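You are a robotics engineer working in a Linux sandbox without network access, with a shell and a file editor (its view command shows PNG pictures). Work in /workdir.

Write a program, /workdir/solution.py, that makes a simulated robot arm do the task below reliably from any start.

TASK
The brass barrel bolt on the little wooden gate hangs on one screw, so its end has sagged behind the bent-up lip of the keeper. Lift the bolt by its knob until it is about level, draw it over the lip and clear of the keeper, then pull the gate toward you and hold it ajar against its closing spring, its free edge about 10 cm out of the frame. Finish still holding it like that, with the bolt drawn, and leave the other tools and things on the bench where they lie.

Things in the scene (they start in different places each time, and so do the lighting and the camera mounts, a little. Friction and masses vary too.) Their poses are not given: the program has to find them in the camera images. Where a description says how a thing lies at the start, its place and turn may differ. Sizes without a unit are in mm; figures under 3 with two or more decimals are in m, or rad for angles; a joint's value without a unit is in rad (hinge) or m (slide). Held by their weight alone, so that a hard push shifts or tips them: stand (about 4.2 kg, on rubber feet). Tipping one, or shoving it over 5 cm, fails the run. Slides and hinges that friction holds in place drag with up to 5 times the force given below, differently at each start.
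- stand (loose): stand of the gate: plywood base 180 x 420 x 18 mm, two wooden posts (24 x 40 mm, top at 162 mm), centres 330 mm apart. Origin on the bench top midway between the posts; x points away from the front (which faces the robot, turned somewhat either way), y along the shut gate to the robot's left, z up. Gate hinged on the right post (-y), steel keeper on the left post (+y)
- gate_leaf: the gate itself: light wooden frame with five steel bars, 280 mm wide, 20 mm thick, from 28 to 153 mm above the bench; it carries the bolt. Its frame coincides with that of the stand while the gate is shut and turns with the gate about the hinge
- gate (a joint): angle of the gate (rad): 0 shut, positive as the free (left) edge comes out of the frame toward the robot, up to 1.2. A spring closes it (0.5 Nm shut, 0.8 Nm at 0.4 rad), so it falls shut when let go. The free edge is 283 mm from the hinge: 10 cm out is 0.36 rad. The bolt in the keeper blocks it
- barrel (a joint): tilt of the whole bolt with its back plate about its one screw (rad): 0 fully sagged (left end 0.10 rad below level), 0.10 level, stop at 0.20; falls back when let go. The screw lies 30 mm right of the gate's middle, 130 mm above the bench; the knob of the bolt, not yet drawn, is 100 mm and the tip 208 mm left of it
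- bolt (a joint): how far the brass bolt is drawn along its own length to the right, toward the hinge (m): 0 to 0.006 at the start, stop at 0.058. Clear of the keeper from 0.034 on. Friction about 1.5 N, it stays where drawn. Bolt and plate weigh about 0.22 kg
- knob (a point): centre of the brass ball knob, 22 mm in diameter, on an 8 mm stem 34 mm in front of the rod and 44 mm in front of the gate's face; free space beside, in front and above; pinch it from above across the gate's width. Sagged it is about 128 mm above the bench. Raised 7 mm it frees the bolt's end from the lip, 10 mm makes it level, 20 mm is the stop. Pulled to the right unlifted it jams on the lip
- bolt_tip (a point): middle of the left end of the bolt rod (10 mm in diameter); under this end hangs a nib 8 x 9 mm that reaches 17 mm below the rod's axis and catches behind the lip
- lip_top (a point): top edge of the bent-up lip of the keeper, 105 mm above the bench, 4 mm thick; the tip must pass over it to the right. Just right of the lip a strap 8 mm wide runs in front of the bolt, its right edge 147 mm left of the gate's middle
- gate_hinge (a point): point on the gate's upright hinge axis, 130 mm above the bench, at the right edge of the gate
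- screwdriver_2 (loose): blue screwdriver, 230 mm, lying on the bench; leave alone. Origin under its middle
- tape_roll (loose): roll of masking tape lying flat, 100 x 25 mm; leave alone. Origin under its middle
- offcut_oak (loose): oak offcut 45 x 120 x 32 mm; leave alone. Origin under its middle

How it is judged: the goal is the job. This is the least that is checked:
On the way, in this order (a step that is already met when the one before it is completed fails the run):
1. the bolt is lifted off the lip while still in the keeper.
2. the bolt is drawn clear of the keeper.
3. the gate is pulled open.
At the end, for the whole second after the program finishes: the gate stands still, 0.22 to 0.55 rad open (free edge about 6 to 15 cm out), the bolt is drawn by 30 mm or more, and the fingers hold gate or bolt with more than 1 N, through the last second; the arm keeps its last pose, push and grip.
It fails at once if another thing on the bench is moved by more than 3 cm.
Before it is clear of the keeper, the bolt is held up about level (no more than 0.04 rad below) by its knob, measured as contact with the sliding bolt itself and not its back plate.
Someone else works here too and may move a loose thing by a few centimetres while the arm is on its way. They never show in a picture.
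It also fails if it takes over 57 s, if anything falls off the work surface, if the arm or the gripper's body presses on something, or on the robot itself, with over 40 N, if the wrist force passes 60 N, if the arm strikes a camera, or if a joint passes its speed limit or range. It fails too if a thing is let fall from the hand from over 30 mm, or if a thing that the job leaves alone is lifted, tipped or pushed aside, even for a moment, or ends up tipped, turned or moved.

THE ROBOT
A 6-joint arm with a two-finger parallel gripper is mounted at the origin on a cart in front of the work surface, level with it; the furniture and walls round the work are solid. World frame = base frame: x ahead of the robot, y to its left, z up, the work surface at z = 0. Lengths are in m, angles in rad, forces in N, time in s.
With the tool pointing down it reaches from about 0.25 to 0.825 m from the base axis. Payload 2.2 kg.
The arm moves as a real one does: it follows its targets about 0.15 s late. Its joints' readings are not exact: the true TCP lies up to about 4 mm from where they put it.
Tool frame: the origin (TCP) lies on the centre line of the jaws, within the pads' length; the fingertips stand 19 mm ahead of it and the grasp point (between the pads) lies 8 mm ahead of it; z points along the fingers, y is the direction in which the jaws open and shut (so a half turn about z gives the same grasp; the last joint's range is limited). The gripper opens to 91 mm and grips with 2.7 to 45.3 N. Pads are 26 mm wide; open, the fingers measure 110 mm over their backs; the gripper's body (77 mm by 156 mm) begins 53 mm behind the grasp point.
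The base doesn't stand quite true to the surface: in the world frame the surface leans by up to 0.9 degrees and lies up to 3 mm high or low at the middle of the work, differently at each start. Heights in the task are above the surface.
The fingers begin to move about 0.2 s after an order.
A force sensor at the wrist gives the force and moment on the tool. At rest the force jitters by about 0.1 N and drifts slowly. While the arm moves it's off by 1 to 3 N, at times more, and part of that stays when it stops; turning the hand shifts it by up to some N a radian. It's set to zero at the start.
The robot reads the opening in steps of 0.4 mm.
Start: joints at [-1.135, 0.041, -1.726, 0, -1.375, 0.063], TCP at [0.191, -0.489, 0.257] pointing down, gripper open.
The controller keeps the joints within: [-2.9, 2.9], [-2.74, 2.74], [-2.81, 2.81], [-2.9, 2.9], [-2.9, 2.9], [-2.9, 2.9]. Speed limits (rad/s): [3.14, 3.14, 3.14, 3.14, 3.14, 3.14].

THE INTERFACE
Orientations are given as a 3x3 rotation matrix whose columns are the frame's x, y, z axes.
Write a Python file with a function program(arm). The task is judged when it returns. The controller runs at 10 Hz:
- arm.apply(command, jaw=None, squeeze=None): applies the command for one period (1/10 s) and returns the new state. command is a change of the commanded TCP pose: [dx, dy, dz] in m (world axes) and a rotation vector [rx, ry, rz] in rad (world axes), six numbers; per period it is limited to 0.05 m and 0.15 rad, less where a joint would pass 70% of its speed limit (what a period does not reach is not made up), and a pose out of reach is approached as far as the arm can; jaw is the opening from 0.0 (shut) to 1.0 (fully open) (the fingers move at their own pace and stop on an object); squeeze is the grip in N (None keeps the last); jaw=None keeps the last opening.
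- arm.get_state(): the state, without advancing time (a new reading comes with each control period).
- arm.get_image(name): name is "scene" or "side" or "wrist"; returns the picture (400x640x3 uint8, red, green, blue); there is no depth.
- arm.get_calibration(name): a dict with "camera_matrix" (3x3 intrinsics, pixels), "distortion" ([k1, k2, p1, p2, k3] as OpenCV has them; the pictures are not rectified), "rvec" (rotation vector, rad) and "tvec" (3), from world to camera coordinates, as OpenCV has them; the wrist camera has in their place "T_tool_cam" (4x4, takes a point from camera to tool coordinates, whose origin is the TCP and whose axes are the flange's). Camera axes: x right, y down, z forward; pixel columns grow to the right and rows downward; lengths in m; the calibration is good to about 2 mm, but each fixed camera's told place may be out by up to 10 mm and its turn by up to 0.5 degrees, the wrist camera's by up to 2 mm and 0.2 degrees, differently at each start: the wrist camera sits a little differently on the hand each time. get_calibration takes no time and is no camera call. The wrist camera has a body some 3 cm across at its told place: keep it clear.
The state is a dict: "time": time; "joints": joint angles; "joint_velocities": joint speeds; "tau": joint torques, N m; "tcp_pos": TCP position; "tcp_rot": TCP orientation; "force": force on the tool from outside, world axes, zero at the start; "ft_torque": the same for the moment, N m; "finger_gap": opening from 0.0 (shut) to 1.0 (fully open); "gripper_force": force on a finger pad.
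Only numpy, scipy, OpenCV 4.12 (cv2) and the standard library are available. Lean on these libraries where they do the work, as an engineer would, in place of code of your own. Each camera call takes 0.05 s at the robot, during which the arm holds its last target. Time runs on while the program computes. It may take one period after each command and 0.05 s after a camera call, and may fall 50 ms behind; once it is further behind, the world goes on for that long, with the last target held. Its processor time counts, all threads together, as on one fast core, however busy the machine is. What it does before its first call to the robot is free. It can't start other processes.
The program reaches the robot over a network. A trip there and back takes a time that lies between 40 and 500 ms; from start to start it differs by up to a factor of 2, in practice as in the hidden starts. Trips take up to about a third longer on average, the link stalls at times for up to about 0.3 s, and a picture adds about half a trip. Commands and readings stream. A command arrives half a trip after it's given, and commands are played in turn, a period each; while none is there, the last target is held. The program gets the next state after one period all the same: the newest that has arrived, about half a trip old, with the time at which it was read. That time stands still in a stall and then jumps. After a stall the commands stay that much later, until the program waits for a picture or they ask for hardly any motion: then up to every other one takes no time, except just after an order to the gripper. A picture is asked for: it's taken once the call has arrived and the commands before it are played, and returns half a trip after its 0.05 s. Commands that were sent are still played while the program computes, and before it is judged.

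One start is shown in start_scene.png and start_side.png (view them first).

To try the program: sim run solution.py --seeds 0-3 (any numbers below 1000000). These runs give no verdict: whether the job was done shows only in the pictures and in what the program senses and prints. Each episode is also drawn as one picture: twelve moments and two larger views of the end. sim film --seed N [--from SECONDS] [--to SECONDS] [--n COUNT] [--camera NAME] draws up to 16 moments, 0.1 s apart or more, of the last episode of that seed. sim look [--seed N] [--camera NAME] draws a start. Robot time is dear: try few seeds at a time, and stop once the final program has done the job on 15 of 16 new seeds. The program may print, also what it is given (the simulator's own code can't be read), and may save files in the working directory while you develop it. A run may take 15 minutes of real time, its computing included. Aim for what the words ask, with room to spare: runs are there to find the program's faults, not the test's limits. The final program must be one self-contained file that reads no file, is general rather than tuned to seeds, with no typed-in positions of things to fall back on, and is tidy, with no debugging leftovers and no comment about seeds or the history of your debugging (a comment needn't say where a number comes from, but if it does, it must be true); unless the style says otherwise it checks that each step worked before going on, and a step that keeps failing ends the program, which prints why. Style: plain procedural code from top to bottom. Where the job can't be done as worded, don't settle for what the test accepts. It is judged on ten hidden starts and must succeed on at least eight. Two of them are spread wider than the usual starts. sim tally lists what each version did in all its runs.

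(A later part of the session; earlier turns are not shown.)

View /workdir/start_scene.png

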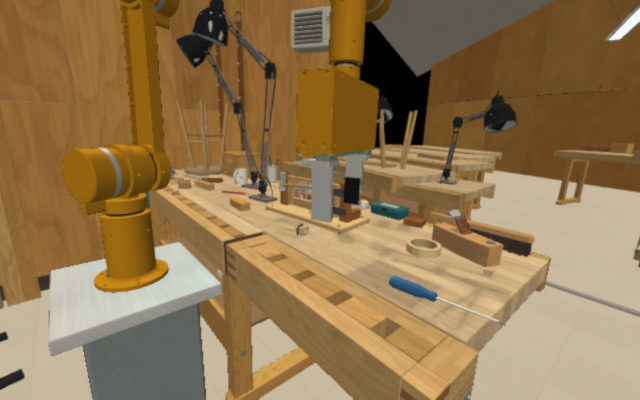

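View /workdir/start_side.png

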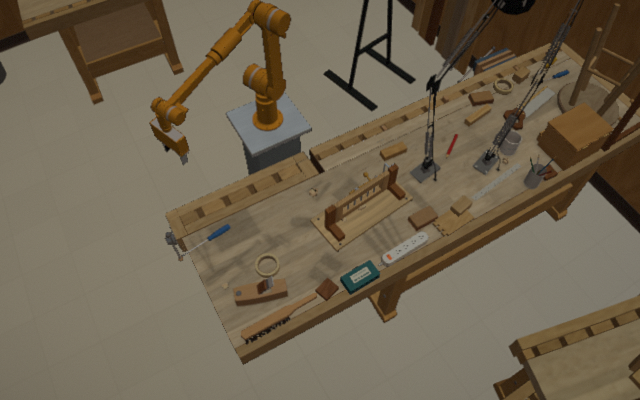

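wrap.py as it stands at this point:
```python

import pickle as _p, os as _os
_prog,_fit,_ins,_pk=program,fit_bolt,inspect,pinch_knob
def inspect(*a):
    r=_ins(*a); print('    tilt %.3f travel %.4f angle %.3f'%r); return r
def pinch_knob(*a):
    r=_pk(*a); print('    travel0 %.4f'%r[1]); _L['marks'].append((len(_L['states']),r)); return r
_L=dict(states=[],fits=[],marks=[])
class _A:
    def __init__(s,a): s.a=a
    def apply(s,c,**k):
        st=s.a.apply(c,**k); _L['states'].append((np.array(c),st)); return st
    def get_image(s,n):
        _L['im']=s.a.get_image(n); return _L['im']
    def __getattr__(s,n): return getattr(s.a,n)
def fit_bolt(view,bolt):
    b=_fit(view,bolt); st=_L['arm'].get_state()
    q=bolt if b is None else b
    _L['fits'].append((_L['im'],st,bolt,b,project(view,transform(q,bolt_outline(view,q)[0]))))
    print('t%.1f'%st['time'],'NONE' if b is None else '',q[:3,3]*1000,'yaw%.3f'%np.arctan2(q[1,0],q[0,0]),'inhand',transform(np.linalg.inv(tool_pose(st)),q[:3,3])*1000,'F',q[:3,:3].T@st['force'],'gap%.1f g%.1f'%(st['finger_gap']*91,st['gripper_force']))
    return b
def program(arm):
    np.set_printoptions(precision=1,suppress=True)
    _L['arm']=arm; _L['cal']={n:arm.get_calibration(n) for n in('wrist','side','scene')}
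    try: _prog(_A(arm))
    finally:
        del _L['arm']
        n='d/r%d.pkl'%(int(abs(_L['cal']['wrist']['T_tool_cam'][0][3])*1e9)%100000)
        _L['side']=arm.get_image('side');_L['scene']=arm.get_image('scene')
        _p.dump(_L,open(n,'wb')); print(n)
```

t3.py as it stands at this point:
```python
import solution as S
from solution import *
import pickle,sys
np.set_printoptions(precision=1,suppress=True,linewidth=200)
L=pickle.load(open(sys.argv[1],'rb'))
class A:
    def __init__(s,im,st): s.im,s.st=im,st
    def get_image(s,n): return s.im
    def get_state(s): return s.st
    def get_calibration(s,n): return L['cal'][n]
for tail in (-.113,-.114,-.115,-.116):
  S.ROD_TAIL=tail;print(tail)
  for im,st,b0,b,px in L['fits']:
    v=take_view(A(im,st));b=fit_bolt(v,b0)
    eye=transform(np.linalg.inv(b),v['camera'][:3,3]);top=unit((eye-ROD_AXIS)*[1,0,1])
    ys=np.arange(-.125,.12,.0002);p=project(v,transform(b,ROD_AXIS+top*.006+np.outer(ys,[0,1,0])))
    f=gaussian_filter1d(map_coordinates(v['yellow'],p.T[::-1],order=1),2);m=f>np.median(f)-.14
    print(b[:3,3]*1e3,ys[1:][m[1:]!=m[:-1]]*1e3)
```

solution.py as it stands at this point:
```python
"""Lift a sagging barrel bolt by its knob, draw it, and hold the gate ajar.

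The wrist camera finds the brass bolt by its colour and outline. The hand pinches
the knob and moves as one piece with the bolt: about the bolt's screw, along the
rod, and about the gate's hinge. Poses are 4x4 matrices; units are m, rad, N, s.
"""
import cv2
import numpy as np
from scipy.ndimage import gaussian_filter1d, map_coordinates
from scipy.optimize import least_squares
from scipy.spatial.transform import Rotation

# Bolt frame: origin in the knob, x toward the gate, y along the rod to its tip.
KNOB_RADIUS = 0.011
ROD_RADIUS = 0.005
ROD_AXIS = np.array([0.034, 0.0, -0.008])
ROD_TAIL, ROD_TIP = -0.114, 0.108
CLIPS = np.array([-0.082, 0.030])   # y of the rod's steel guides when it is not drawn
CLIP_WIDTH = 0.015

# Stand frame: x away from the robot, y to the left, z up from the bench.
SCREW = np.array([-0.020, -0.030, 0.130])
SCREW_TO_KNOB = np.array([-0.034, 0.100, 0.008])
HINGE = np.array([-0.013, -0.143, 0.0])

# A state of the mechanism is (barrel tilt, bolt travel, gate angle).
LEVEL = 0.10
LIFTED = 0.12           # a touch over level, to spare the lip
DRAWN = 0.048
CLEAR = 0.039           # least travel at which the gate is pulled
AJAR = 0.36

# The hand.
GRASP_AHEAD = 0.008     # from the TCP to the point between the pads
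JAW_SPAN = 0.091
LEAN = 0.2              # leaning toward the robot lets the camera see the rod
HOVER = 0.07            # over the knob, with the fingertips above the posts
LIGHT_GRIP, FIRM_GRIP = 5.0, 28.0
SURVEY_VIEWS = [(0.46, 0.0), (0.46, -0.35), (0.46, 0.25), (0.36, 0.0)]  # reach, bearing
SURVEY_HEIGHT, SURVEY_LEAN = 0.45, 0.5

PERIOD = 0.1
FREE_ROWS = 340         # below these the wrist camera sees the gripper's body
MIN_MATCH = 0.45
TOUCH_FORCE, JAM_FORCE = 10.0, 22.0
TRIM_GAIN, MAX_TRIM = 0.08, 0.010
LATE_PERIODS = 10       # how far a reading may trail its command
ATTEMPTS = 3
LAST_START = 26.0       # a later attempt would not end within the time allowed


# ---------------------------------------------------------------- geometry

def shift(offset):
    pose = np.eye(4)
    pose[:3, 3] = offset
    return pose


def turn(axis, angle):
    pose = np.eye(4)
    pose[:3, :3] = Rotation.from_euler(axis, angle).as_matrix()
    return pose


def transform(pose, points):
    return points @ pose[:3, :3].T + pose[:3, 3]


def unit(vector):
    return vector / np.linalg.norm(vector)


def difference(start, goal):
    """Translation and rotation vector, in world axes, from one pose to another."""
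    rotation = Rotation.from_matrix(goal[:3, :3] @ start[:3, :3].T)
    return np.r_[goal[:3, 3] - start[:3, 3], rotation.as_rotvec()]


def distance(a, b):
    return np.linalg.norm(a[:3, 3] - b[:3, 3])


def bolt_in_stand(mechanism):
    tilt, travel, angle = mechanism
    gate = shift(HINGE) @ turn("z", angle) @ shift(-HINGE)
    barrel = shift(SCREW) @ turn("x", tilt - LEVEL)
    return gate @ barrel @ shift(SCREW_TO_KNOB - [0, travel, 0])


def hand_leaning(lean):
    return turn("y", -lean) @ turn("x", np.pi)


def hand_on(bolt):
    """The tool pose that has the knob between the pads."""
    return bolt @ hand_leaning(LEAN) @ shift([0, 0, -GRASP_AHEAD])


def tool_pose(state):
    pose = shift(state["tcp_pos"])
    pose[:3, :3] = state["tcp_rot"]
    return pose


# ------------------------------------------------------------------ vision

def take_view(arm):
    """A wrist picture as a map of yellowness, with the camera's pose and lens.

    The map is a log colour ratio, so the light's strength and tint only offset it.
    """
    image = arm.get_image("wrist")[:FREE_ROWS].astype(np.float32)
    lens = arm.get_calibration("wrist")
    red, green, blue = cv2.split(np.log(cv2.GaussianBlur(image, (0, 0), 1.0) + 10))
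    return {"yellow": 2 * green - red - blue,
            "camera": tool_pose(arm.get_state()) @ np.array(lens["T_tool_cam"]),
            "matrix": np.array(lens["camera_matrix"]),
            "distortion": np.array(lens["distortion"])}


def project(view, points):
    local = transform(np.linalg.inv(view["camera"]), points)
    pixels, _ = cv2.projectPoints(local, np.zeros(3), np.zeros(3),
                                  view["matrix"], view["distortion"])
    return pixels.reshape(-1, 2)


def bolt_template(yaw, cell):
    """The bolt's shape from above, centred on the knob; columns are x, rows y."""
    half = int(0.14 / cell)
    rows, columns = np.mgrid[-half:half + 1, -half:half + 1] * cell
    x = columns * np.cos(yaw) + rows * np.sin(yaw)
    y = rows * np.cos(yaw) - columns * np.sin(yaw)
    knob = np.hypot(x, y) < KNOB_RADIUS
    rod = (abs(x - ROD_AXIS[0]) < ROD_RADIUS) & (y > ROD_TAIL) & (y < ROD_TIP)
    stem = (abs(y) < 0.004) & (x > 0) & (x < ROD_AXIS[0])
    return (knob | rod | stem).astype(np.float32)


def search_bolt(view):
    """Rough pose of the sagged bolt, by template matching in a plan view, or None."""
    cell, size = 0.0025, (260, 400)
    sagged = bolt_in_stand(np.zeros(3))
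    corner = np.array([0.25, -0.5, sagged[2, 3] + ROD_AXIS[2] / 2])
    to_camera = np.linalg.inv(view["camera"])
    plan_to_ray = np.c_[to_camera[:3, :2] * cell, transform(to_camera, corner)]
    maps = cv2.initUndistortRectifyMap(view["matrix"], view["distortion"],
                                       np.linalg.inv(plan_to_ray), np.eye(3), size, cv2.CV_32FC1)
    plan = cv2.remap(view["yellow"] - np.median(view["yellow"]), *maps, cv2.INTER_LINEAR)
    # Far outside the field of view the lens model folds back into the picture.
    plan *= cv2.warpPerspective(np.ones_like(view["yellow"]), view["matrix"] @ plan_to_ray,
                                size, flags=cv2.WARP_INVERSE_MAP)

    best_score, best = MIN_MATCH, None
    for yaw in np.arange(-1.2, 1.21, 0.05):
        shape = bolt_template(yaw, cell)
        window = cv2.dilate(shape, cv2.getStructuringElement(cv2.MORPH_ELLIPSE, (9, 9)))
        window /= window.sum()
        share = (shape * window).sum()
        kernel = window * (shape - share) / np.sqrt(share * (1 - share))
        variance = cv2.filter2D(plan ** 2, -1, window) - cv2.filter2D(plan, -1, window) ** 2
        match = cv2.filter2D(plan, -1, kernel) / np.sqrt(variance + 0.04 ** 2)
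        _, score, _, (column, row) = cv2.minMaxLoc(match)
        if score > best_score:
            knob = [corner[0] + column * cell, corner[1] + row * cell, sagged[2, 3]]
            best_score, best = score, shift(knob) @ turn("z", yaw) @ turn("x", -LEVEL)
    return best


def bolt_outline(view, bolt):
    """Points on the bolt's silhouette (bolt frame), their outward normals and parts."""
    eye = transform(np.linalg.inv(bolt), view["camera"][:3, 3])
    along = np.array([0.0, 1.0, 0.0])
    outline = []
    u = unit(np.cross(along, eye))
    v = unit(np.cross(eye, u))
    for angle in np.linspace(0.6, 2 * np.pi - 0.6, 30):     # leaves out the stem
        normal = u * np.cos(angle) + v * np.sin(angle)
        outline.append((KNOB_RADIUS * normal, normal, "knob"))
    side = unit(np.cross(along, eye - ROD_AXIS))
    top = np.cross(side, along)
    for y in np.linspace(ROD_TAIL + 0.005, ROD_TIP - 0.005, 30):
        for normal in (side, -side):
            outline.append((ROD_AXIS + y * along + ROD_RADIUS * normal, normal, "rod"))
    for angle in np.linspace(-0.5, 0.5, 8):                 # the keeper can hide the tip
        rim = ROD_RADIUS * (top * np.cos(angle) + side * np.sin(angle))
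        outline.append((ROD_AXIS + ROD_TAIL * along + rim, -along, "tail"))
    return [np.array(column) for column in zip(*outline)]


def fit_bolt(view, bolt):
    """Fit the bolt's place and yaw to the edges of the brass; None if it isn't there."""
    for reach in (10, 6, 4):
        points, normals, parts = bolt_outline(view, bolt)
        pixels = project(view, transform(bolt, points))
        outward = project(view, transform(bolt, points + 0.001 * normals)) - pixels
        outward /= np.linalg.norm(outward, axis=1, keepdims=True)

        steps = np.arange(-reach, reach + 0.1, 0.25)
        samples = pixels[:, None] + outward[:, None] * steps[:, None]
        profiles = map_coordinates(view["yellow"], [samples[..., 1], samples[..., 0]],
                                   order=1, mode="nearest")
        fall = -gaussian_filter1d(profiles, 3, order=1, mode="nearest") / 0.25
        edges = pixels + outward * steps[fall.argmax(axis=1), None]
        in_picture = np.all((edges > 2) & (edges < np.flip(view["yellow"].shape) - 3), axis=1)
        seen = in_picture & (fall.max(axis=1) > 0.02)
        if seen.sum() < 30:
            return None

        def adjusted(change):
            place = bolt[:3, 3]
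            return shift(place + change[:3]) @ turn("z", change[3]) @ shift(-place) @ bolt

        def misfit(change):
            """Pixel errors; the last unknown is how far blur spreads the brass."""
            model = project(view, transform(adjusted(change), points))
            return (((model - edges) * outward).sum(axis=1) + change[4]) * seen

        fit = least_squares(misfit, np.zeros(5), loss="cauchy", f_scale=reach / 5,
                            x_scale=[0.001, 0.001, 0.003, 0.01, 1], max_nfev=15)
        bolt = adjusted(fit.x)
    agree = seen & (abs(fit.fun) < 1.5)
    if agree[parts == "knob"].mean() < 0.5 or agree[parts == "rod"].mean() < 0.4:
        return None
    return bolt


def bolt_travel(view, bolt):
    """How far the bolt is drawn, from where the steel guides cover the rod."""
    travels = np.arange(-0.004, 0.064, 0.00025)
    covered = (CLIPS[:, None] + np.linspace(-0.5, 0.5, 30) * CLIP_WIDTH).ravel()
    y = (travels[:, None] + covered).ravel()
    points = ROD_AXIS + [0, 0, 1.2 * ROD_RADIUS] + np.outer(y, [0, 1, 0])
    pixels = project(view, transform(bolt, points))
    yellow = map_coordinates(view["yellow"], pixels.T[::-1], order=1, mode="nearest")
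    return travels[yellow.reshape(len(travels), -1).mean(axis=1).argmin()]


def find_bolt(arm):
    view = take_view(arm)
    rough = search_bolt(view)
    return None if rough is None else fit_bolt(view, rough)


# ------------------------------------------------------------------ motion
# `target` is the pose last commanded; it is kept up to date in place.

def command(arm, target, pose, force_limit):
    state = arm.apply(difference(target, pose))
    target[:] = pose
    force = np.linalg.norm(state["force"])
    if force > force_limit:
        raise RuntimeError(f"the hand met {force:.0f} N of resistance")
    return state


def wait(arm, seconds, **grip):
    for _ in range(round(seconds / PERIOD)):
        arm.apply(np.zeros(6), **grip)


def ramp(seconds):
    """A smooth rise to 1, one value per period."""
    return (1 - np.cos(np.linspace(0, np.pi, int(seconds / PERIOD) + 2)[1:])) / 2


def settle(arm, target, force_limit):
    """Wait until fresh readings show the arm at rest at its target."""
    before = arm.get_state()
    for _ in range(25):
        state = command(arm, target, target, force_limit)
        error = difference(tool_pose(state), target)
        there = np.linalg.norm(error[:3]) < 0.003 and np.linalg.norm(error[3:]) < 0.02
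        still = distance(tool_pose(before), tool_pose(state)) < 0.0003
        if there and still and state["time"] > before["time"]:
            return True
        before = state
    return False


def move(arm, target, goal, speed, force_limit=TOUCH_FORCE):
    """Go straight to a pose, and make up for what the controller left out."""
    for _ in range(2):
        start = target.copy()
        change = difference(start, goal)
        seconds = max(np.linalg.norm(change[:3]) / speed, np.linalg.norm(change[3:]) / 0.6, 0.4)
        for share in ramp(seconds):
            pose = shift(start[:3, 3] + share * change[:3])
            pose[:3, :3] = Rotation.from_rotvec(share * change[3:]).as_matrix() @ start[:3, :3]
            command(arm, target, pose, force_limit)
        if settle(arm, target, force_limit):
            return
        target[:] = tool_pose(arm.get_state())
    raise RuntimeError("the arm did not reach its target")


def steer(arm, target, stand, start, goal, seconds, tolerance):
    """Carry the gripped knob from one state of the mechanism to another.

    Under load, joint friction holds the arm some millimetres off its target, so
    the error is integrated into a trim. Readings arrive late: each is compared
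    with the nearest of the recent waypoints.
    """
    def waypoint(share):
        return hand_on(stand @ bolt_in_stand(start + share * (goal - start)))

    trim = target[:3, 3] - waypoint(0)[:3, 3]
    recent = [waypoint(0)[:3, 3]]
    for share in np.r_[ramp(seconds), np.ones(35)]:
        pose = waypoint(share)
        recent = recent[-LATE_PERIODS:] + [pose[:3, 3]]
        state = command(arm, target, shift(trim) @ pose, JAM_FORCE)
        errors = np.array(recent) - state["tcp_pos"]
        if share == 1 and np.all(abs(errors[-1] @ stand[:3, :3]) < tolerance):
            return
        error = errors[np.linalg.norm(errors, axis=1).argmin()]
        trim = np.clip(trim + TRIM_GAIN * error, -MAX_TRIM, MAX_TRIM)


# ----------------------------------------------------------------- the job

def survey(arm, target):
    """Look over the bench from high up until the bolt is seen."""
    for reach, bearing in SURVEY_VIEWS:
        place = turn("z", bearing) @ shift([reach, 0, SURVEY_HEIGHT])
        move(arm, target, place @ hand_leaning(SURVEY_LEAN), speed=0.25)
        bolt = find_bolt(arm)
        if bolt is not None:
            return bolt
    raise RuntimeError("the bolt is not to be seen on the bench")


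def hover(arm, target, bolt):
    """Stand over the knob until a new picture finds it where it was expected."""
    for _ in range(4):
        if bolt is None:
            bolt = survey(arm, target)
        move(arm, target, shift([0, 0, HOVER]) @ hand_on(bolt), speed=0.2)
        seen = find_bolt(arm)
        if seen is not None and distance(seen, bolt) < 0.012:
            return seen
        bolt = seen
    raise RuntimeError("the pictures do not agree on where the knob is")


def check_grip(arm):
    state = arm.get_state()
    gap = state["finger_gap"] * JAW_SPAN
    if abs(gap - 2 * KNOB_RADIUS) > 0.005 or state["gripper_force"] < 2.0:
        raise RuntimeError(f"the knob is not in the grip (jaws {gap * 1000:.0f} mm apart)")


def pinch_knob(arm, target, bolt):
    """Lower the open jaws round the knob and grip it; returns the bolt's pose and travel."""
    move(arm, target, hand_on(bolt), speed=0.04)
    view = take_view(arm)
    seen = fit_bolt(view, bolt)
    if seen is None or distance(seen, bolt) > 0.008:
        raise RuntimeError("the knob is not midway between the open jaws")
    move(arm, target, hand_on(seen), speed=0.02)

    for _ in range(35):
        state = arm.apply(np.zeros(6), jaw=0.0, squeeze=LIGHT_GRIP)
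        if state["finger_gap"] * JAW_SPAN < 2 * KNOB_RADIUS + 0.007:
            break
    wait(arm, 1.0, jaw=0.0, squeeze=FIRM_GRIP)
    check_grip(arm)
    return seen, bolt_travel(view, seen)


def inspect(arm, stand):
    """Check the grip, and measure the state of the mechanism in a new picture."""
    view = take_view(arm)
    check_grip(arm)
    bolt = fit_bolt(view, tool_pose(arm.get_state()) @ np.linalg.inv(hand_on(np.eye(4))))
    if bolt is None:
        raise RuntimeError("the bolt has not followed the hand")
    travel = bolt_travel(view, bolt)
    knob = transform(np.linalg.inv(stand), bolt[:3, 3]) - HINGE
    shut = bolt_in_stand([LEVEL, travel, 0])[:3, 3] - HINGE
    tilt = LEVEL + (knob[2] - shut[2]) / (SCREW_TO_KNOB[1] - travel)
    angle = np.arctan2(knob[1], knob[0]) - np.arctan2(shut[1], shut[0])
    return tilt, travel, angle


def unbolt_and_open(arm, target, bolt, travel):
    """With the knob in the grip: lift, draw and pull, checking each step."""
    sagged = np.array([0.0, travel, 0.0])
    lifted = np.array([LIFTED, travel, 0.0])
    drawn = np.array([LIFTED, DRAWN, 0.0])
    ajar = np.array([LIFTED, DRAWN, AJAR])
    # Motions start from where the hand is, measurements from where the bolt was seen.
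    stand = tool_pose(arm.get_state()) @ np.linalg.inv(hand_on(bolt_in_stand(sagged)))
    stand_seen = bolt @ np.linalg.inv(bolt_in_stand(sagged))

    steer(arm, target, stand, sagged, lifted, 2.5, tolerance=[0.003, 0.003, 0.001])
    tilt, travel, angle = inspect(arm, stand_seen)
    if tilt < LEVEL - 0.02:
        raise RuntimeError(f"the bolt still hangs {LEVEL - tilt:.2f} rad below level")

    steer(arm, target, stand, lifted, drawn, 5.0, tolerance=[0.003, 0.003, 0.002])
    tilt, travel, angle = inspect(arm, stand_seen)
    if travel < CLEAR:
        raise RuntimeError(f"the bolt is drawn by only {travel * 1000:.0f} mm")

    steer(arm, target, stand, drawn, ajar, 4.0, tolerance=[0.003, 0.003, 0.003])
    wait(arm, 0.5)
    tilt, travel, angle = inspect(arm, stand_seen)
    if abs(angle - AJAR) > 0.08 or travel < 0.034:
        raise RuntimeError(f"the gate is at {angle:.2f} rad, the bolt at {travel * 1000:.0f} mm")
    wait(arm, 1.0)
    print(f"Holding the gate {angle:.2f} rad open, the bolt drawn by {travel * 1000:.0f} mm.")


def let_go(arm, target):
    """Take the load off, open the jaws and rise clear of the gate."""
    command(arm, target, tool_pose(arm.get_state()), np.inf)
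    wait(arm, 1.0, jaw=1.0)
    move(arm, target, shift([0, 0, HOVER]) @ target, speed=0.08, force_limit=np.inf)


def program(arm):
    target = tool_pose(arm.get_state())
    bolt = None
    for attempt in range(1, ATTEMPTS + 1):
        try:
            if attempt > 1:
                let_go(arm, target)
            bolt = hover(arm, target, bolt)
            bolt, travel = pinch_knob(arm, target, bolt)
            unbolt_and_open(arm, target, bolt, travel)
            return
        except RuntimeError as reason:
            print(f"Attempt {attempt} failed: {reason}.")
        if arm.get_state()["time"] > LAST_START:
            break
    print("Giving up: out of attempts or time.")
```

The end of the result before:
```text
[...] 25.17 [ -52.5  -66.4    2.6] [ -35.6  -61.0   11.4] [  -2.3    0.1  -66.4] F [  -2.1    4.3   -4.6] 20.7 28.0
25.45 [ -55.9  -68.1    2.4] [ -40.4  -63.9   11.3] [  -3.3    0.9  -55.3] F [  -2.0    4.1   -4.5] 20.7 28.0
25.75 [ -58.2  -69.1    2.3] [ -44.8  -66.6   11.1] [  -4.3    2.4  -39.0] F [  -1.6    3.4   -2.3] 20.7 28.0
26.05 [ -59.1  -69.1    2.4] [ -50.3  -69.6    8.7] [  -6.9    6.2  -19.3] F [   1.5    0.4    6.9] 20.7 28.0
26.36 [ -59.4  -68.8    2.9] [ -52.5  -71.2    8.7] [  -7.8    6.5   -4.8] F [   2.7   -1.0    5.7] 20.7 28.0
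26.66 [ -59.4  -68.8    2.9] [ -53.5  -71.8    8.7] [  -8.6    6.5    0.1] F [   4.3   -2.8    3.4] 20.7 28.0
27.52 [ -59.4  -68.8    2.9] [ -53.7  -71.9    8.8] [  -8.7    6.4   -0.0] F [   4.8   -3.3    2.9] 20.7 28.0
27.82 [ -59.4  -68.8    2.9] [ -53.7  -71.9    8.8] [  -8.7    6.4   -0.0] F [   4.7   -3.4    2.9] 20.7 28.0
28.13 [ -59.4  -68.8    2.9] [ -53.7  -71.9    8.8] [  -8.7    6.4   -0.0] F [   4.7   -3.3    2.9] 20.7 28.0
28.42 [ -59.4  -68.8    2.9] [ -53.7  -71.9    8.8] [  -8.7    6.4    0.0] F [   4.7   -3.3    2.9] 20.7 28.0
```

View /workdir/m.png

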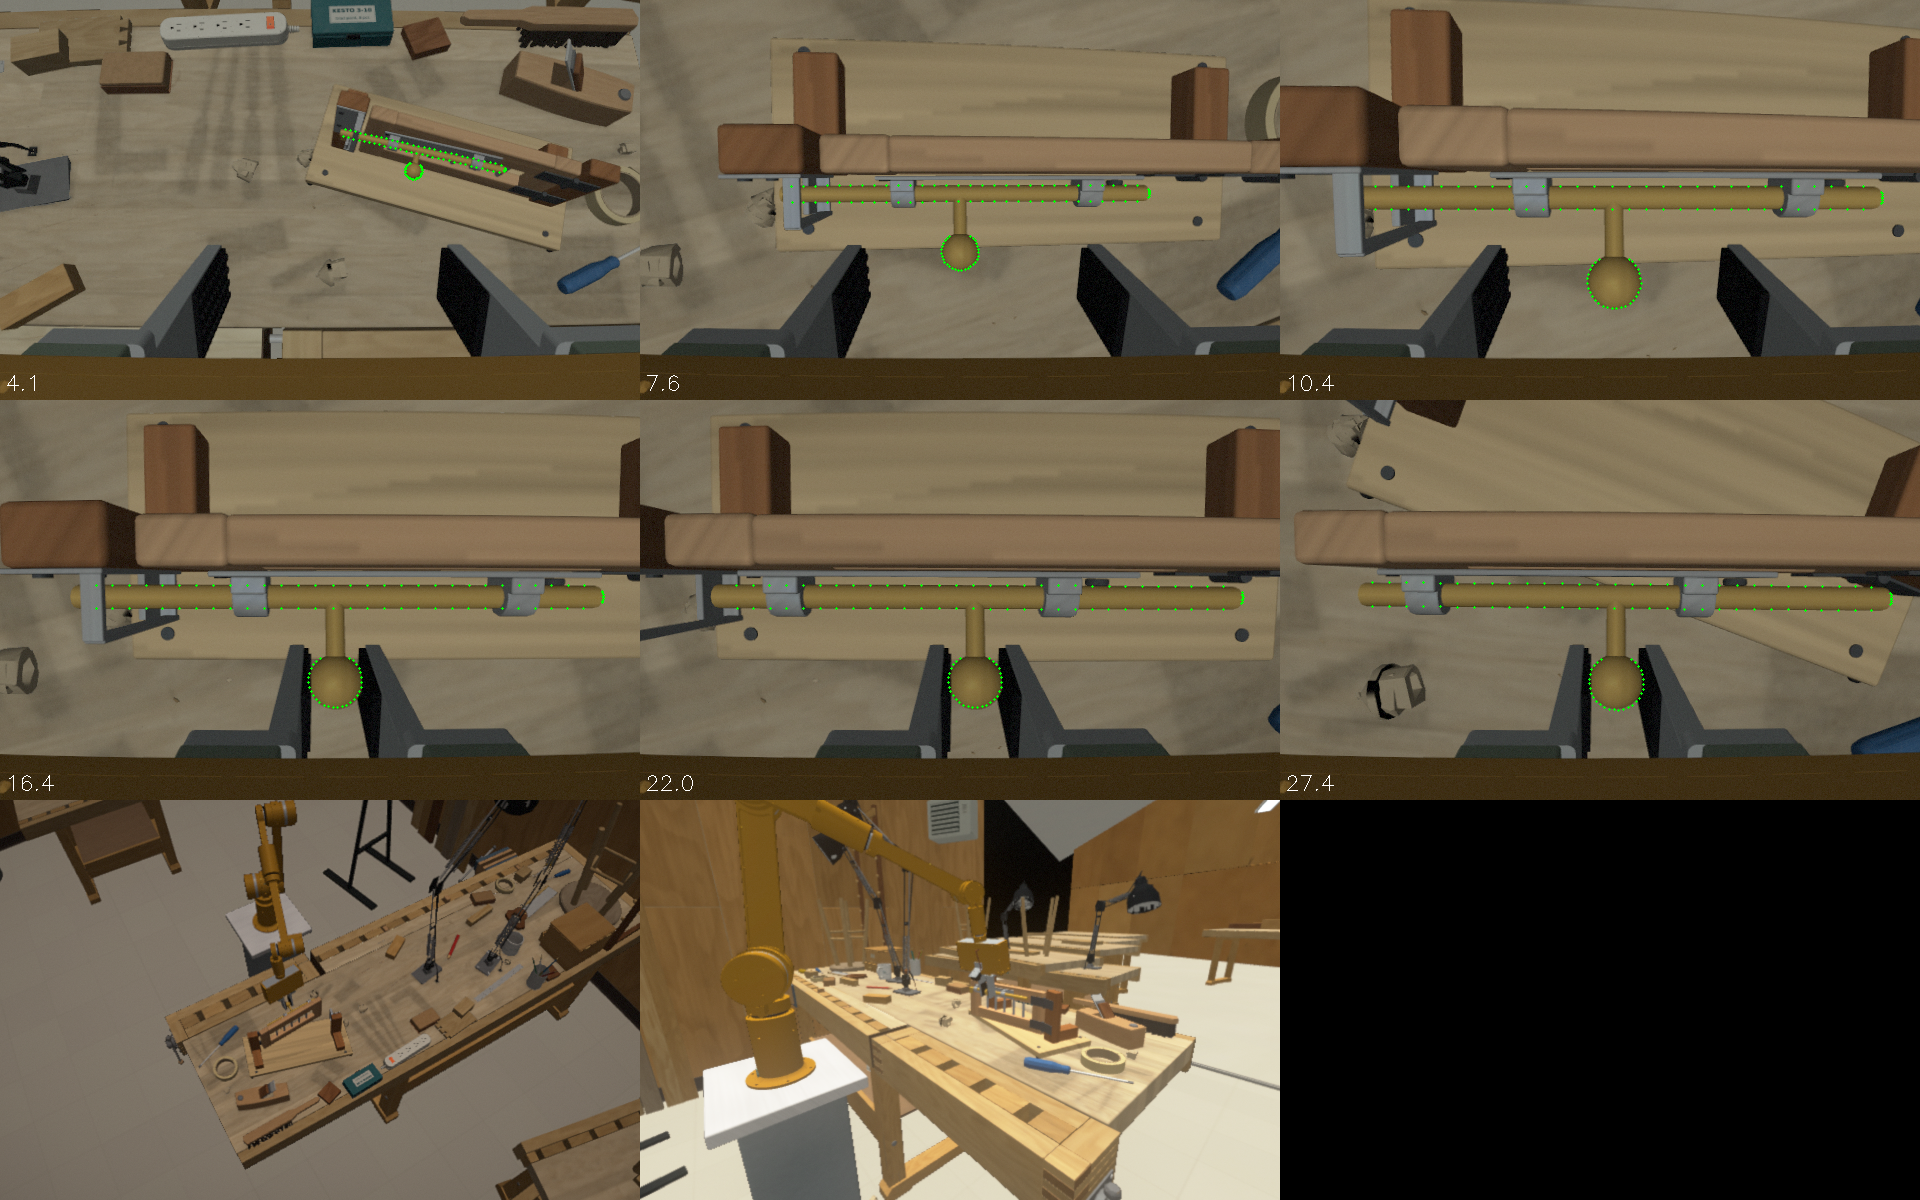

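```bash
cd /workdir; python3 - <<'E'
import pickle,numpy as np
np.set_printoptions(precision=2,suppress=True,linewidth=220,formatter={'float':'{:6.1f}'.format})
L=pickle.load(open('/workdir/d/r60433.pkl','rb'))
q0=None
for i,(c,s) in enumerate(L['states']):
    t=s['time']
    if t<12 or not(13.8<t<16.2 or 25.3<t<26.8 or i%5==0):continue
    if q0 is None:q0=s['joints'];f0=s['force']
    print('%.1f'%s['time'],(s['joints']-q0)*1e3,s['tau'],s['force']-f0,'%.1f'%np.linalg.norm(s['force']-f0))
E
```

View /workdir/pics/film_4_0.png

```text
12.1 [   0.0    0.0    0.0    0.0    0.0    0.0] [  -3.1   -9.4    7.3   -1.9    1.7   -0.4] [   0.0    0.0    0.0] 0.0
12.6 [   0.5    0.1   -0.0    0.6    0.3   -0.5] [  -3.1   -9.4    7.5   -1.9    1.5   -0.3] [   0.2    9.5   -0.1] 9.5
13.1 [   0.4    0.1   -0.0    0.6    0.3   -0.5] [  -3.1   -9.4    7.5   -1.9    1.5   -0.3] [   0.2    9.4   -0.1] 9.4
13.6 [   0.5    0.1   -0.0    0.6    0.3   -0.5] [  -3.2   -9.7    7.3   -1.8    1.6   -0.3] [   0.2    9.5    0.0] 9.5
13.9 [   0.2    0.0    0.0    1.5    0.5   -3.9] [  -6.3  -13.2    7.3   -0.4    1.8   -0.4] [  -1.0    5.6    1.4] 5.9
14.0 [  -0.5   -0.0    0.1    3.5    0.6   -6.7] [  -6.3  -16.2    7.7    0.3    1.9   -0.4] [  -0.0    4.0    3.2] 5.1
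14.1 [  -2.3   -0.2    0.3    8.5    1.4  -10.2] [  -6.2  -20.0    8.3    0.4    1.5   -0.4] [  -0.7    4.7    7.6] 9.0
14.2 [  -4.1   -0.3    0.4   13.2    2.1  -14.2] [  -6.9  -20.6    8.7    0.5    1.3   -0.3] [  -0.0    5.4   10.4] 11.7
14.3 [  -6.3   -1.1    0.4   19.2    3.0  -19.3] [  -6.7  -21.4    9.4    0.6    0.9   -0.3] [   1.7    4.7    7.6] 9.1
14.4 [  -8.8   -1.8    0.4   26.1    3.9  -25.1] [  -6.8  -22.1   10.1    0.6    0.6   -0.3] [   3.3    4.2    6.3] 8.2
14.5 [ -11.4   -2.6    0.4   33.0    4.5  -30.9] [  -6.8  -22.7   10.8    0.6    0.3   -0.3] [   4.6    4.0    5.1] 7.9
14.6 [ -15.2   -3.9    0.4   43.3    5.0  -39.6] [  -6.9  -23.6   11.9    0.7    0.1   -0.3] [   5.9    3.9    3.5] 7.9
14.7 [ -18.5   -4.8    0.3   52.3    5.1  -46.4] [  -6.6  -24.8   12.9    0.6   -0.1   -0.4] [   6.4    3.3    0.8] 7.2
14.8 [ -21.5   -5.6    0.3   60.3    5.2  -52.7] [  -6.7  -25.3   13.7    0.5   -0.2   -0.3] [   7.5    3.5    0.6] 8.3
14.9 [ -24.1   -6.5    0.3   67.3    5.2  -58.6] [  -6.8  -25.6   14.5    0.5   -0.3   -0.3] [   7.4    3.3   -0.3] 8.1
15.0 [ -28.7   -8.0    0.3   79.8    5.2  -69.1] [  -6.8  -25.9   15.9    0.6   -0.6   -0.2] [   7.1    3.6   -0.4] 8.0
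15.1 [ -32.4   -9.0    0.2   89.7    5.2  -76.3] [  -6.5  -26.8   17.1    0.4   -0.8   -0.3] [   7.1    3.5   -1.4] 8.0
15.2 [ -36.2  -10.1    0.3   99.6    5.0  -84.5] [  -6.6  -26.9   17.6    0.4   -1.2   -0.3] [   5.9    3.3   -2.2] 7.1
15.3 [ -38.2  -10.6    0.6  104.9    4.8  -88.8] [  -6.5  -27.5   18.3    0.4   -1.3   -0.3] [   4.4    3.7   -2.1] 6.1
15.4 [ -42.5  -12.5    2.3  116.5    3.7  -97.6] [  -6.6  -26.4   18.3    0.4   -1.8   -0.3] [   2.3    3.7    1.3] 4.5
15.5 [ -46.2  -15.0    5.9  126.1   -0.6 -103.5] [  -6.0  -27.1   19.2   -0.0   -1.5   -0.4] [   1.8    3.5   -1.8] 4.3
15.6 [ -49.2  -16.9    8.5  133.8   -3.4 -108.7] [  -6.1  -28.5   20.5   -0.3   -1.4   -0.4] [   2.3    3.3   -4.1] 5.7
15.7 [ -52.3  -18.6   11.3  141.7   -6.1 -114.4] [  -6.2  -29.6   21.6   -0.6   -1.3   -0.5] [   2.6    4.1   -5.7] 7.5
15.8 [ -54.5  -19.7   13.4  147.2   -7.9 -118.6] [  -6.0  -30.5   22.3   -0.8   -1.2   -0.5] [   2.2    4.2   -7.3] 8.8
15.9 [ -56.1  -20.8   15.7  150.8  -10.0 -122.6] [  -6.3  -29.5   22.1   -0.6   -0.8   -0.4] [   0.5    4.5   -5.9] 7.4
16.6 [ -58.8  -21.5   18.3  157.5  -12.2 -127.9] [  -5.9  -31.3   25.0   -0.8    0.1   -0.5] [  -3.3    4.9   -7.0] 9.2
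17.1 [ -58.9  -21.5   18.3  157.6  -12.2 -128.6] [  -6.5  -31.5   24.2   -0.8    0.4   -0.5] [  -3.0    6.0   -6.8] 9.6
17.6 [ -61.4  -21.7   18.3  160.0  -12.3 -132.5] [  -7.6  -31.1   22.0   -1.4    1.0   -0.5] [  -3.3    7.1   -7.3] 10.7
18.1 [ -68.3  -23.0   18.3  161.5  -12.4 -141.1] [  -7.8  -30.3   19.4   -1.3    1.6   -0.4] [  -4.6    8.1   -5.2] 10.7
18.6 [ -77.7  -23.3   18.1  164.2  -12.6 -151.6] [  -7.9  -31.0   16.1   -1.4    2.5   -0.4] [  -6.6    8.3   -5.7] 12.0
19.1 [ -88.4  -23.6   18.0  167.3  -12.8 -163.5] [  -8.0  -31.7   12.7   -1.6    3.4   -0.4] [  -8.3    8.6   -7.2] 13.9
19.6 [ -99.6  -24.5   16.2  169.4  -12.5 -176.2] [  -7.7  -30.8   11.9   -1.3    4.3   -0.4] [  -4.8    8.0   -6.2] 11.2
20.1 [-111.6  -25.1   13.9  171.9   -9.6 -189.6] [  -7.6  -30.2   11.6   -1.2    4.1   -0.4] [  -4.8    8.2   -5.2] 10.9
20.6 [-121.3  -25.4   12.4  173.9   -7.7 -200.5] [  -7.5  -29.7   11.1   -1.0    4.0   -0.3] [  -4.5    7.6   -4.6] 10.0
21.1 [-128.9  -25.8   11.2  175.6   -6.2 -209.0] [  -7.4  -29.4   10.8   -0.9    3.9   -0.3] [  -4.4    7.6   -4.1] 9.7
22.1 [-134.2  -26.4    9.7  176.6   -4.2 -215.0] [  -7.3  -28.9   10.3   -0.8    3.7   -0.3] [  -4.0    7.8   -3.3] 9.3
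22.6 [-134.2  -26.4    9.7  176.6   -4.1 -215.7] [  -7.6  -29.6   10.0   -0.8    3.8   -0.3] [  -3.9    7.7   -3.4] 9.2
23.1 [-137.7  -31.9    3.5  181.5    2.0 -235.4] [  -7.3  -30.6    8.6   -0.9    1.9   -0.5] [   2.3    5.5   -6.4] 8.8
23.5 [-145.0  -45.6  -11.7  192.3    3.2 -284.7] [  -7.3  -29.8    8.3   -0.8    2.0   -0.6] [   2.5    5.9   -6.0] 8.8
24.1 [-156.6  -66.2  -34.3  209.5    3.8 -363.5] [  -7.2  -28.7    7.9   -0.8    2.0   -0.5] [   2.0    5.6   -5.7] 8.3
24.6 [-170.3  -87.7  -57.8  228.1    3.7 -449.9] [  -7.2  -28.1    7.6   -0.7    1.4   -0.6] [   1.9    6.0   -4.1] 7.5
25.1 [-185.7 -107.8  -79.6  247.1    3.7 -539.8] [  -6.9  -26.9    7.9   -0.6    0.0   -0.7] [   1.4    5.5   -4.2] 7.0
25.4 [-194.7 -118.2  -90.8  257.2    3.6 -588.5] [  -6.8  -26.6    7.9   -0.6   -1.0   -0.7] [   0.4    5.5   -3.9] 6.8
25.4 [-197.7 -121.6  -94.3  260.1    2.2 -604.6] [  -6.6  -26.2    7.9   -0.5   -0.7   -0.7] [   1.1    5.2   -3.9] 6.5
25.6 [-201.0 -125.1  -97.9  263.6    1.1 -622.0] [  -6.5  -26.2    7.7   -0.5   -0.8   -0.7] [   1.2    4.6   -3.9] 6.1
25.7 [-203.5 -127.6 -100.6  266.1    0.3 -634.8] [  -6.4  -26.0    7.7   -0.5   -0.8   -0.7] [   0.9    5.0   -3.7] 6.2
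25.8 [-205.7 -129.9 -103.3  268.3   -0.2 -647.0] [  -6.3  -25.3    6.1   -0.3   -1.0   -0.7] [   1.2    4.4   -1.7] 4.8
25.9 [-208.7 -133.2 -108.9  269.8   -0.1 -662.1] [  -5.6  -21.8    3.6    0.3   -1.7   -0.5] [   2.3    2.8    2.6] 4.4
25.9 [-210.7 -135.4 -112.6  270.9    0.1 -671.4] [  -5.0  -19.8    1.7    0.8   -2.4   -0.4] [   3.3    1.3    5.6] 6.7
26.1 [-212.9 -137.6 -116.0  272.3    0.2 -681.2] [  -4.6  -18.6    0.7    1.1   -2.9   -0.3] [   3.4    0.6    7.5] 8.2
26.2 [-214.8 -139.6 -118.2  274.1   -0.2 -690.5] [  -4.5  -18.6    0.3    1.1   -2.9   -0.3] [   4.1   -0.4    6.5] 7.7
26.2 [-215.7 -140.5 -119.1  274.6   -0.7 -694.6] [  -4.3  -18.6    0.3    1.2   -2.9   -0.3] [   3.8   -0.4    6.7] 7.7
26.4 [-217.1 -142.1 -120.8  275.9   -0.8 -701.8] [  -4.1  -18.5    0.2    1.2   -3.0   -0.3] [   4.2   -1.0    6.3] 7.6
26.5 [-217.9 -143.0 -121.7  276.4   -0.9 -705.7] [  -3.9  -18.7    0.2    1.3   -3.1   -0.3] [   4.4   -1.4    6.2] 7.7
26.5 [-218.2 -143.5 -122.2  276.5   -0.9 -707.3] [  -3.7  -19.0    0.2    1.3   -3.2   -0.3] [   4.6   -1.8    5.5] 7.4
26.7 [-218.5 -144.4 -123.1  276.5   -0.9 -708.4] [  -3.1  -19.7    0.5    1.4   -3.4   -0.3] [   5.1   -3.2    4.0] 7.3
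26.8 [-218.7 -144.8 -123.5  276.4   -0.8 -708.5] [  -2.9  -19.9    0.6    1.4   -3.5   -0.3] [   5.5   -4.0    3.4] 7.6
27.6 [-218.7 -144.9 -123.5  276.5   -0.8 -708.5] [  -2.9  -20.0    0.6    1.4   -3.5   -0.3] [   5.5   -3.9    3.5] 7.6
28.1 [-218.7 -144.9 -123.5  276.4   -0.8 -708.5] [  -2.9  -20.0    0.6    1.4   -3.6   -0.2] [   5.4   -3.8    3.5] 7.5
```

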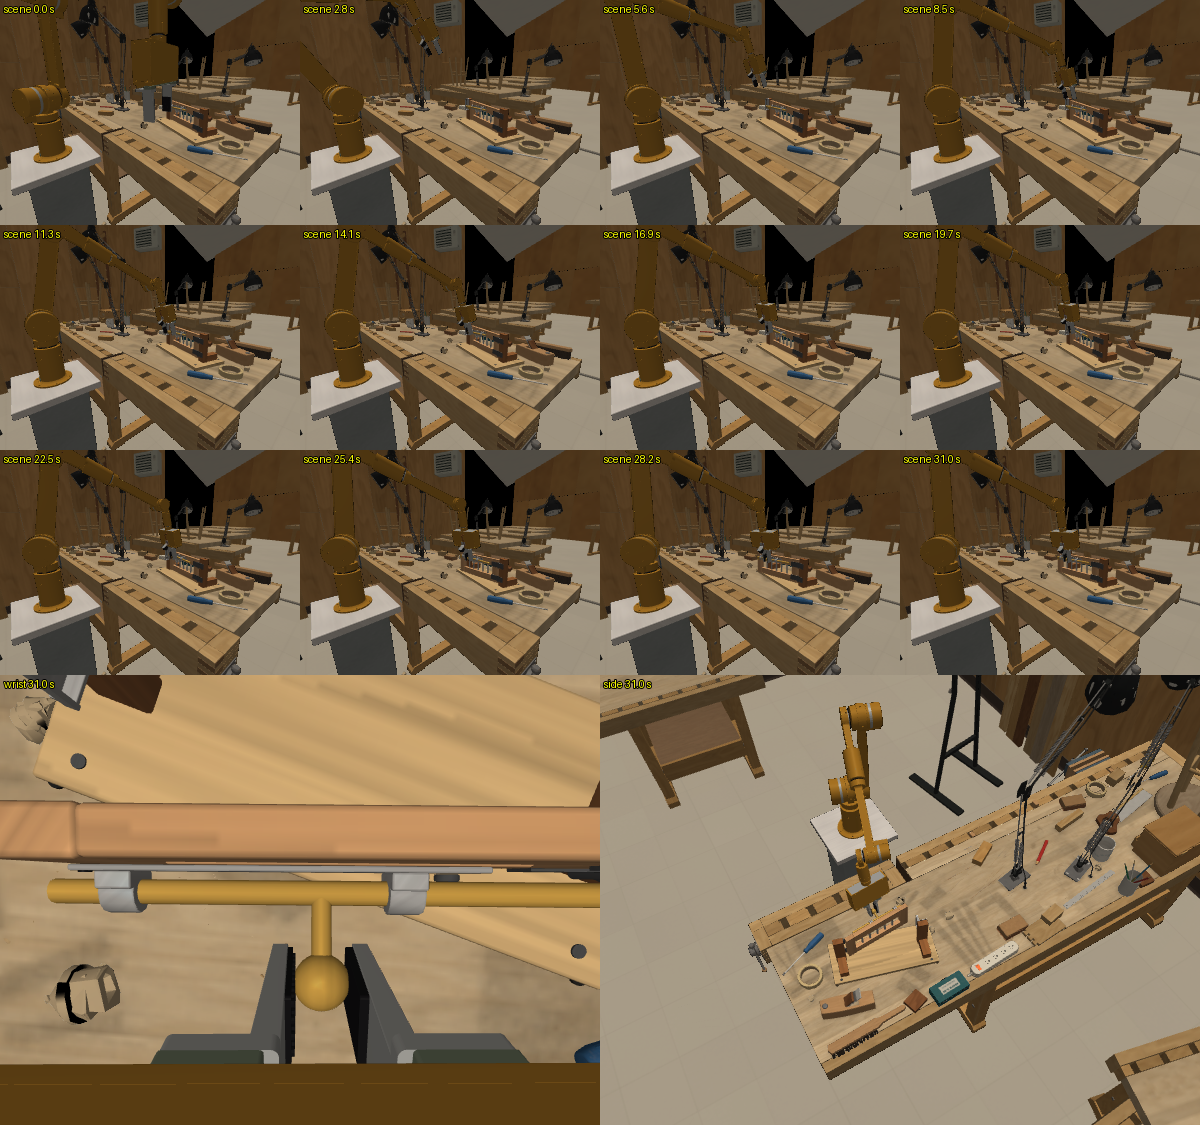

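```bash
cd /workdir; python3 - <<'E'
s=open('solution.py').read()
s=s.replace('''def fit_bolt(view, bolt):
    """Fit the bolt's place and yaw to the edges of the brass; None if it isn't there."""''','''def fit_bolt(view, bolt, held=False):
    """Fit the bolt's pose to the edges of the brass; None if it isn't there.

    Place and yaw are always fitted, the tilt only when the bolt is held up.
    """''')
s=s.replace('''            return shift(place + change[:3]) @ turn("z", change[3]) @ shift(-place) @ bolt
''','''            moved = shift(place + change[:3]) @ turn("z", change[3]) @ shift(-place) @ bolt
            return moved @ turn("x", change[4]) if held else moved
''')
s=s.replace("+ change[4]) * seen","+ change[-1]) * seen")
s=s.replace('''np.zeros(5), loss="cauchy", f_scale=reach / 5,
                            x_scale=[0.001, 0.001, 0.003, 0.01, 1], max_nfev=15)''','''np.zeros(len(scales)), x_scale=scales,
                            loss="cauchy", f_scale=reach / 5, max_nfev=15)''')
s=s.replace("    for reach in (10, 6, 4):","    scales = [0.001, 0.001, 0.003, 0.01] + ([0.01, 1] if held else [1])\n    for reach in (14, 7, 4):")
s=s.replace("TRIM_GAIN, MAX_TRIM = 0.08, 0.010\n","""TRIM_GAIN = 0.08
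# Little downward trim: when the load eases, the arm goes straight to its target.
MIN_TRIM, MAX_TRIM = [-0.007, -0.007, -0.0025], [0.007, 0.007, 0.010]
""").replace("-MAX_TRIM, MAX_TRIM","MIN_TRIM, MAX_TRIM")
s=s.replace('''    bolt = fit_bolt(view, tool_pose(arm.get_state()) @ np.linalg.inv(hand_on(np.eye(4))))
''','''    in_hand = tool_pose(arm.get_state()) @ np.linalg.inv(hand_on(np.eye(4)))
    bolt = fit_bolt(view, in_hand, held=True)
''')
open('solution.py','w').write(s)
w=open('wrap.py').read()
w=w.replace("def fit_bolt(view,bolt):","def fit_bolt(view,bolt,held=False):").replace("_fit(view,bolt)","_fit(view,bolt,held)").replace("'inhand'","'roll%.3f'%q[2,1],'inhand'")
open('wrap.py','w').write(w)
t=open('t3.py').read()
t=t.replace("(-.113,-.114,-.115,-.116)","(-.1135,-.114)").replace("fit_bolt(v,b0)","fit_bolt(v,b0,True)").replace("print(b[:3,3]*1e3,","print(b[:3,3]*1e3,'%.3f'%b[2,1],")
open('t3.py','w').write(t)
E
python3 t3.py d/r60433.pkl
```

```text
-0.1135
[ 615.8 -123.5  121.1] -0.147 [-113.   -85.2  -69.6   27.6   43.6   85.    93.8  112. ]
[ 610.7 -123.7  128.8] -0.101 [-113.   -85.2  -70.2   26.6   41.6   94.6  106.   108.2]
[ 610.4 -124.4  129. ] -0.095 [-112.8  -85.6  -70.    26.8   41.6  103.6]
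[ 610.6 -126.1  142.1] 0.040 [-112.6  -85.   -69.2   27.6   42.4   93.4  104.   108. ]
[ 598.7 -166.8  140.2] 0.041 [-112.6  -42.6  -27.4   69.8   85.4  107.8]
[ 539.4 -178.2  137.6] -0.009 [-112.6  -40.2  -25.4   72.2   88.   108. ]
-0.114
[ 615.8 -123.6  120.9] -0.138 [-113.4  -85.6  -69.8   27.4   43.4   84.6   93.4  111.6]
[ 610.7 -123.7  128.8] -0.093 [-113.4  -85.6  -70.4   26.6   41.6   94.4  105.8  107.8]
[ 610.4 -124.4  129. ] -0.091 [-113.2  -86.   -70.2   26.8   41.6  103.2]
[ 610.6 -126.1  142. ] 0.045 [-113.2  -85.4  -69.4   27.6   42.4   93.2  103.6  107.6]
[ 598.7 -166.8  140.2] 0.047 [-113.2  -42.6  -27.6   69.8   85.2  107.4]
[ 539.4 -178.2  137.5] -0.004 [-113.2  -40.2  -25.4   72.    87.8  107.6]
```

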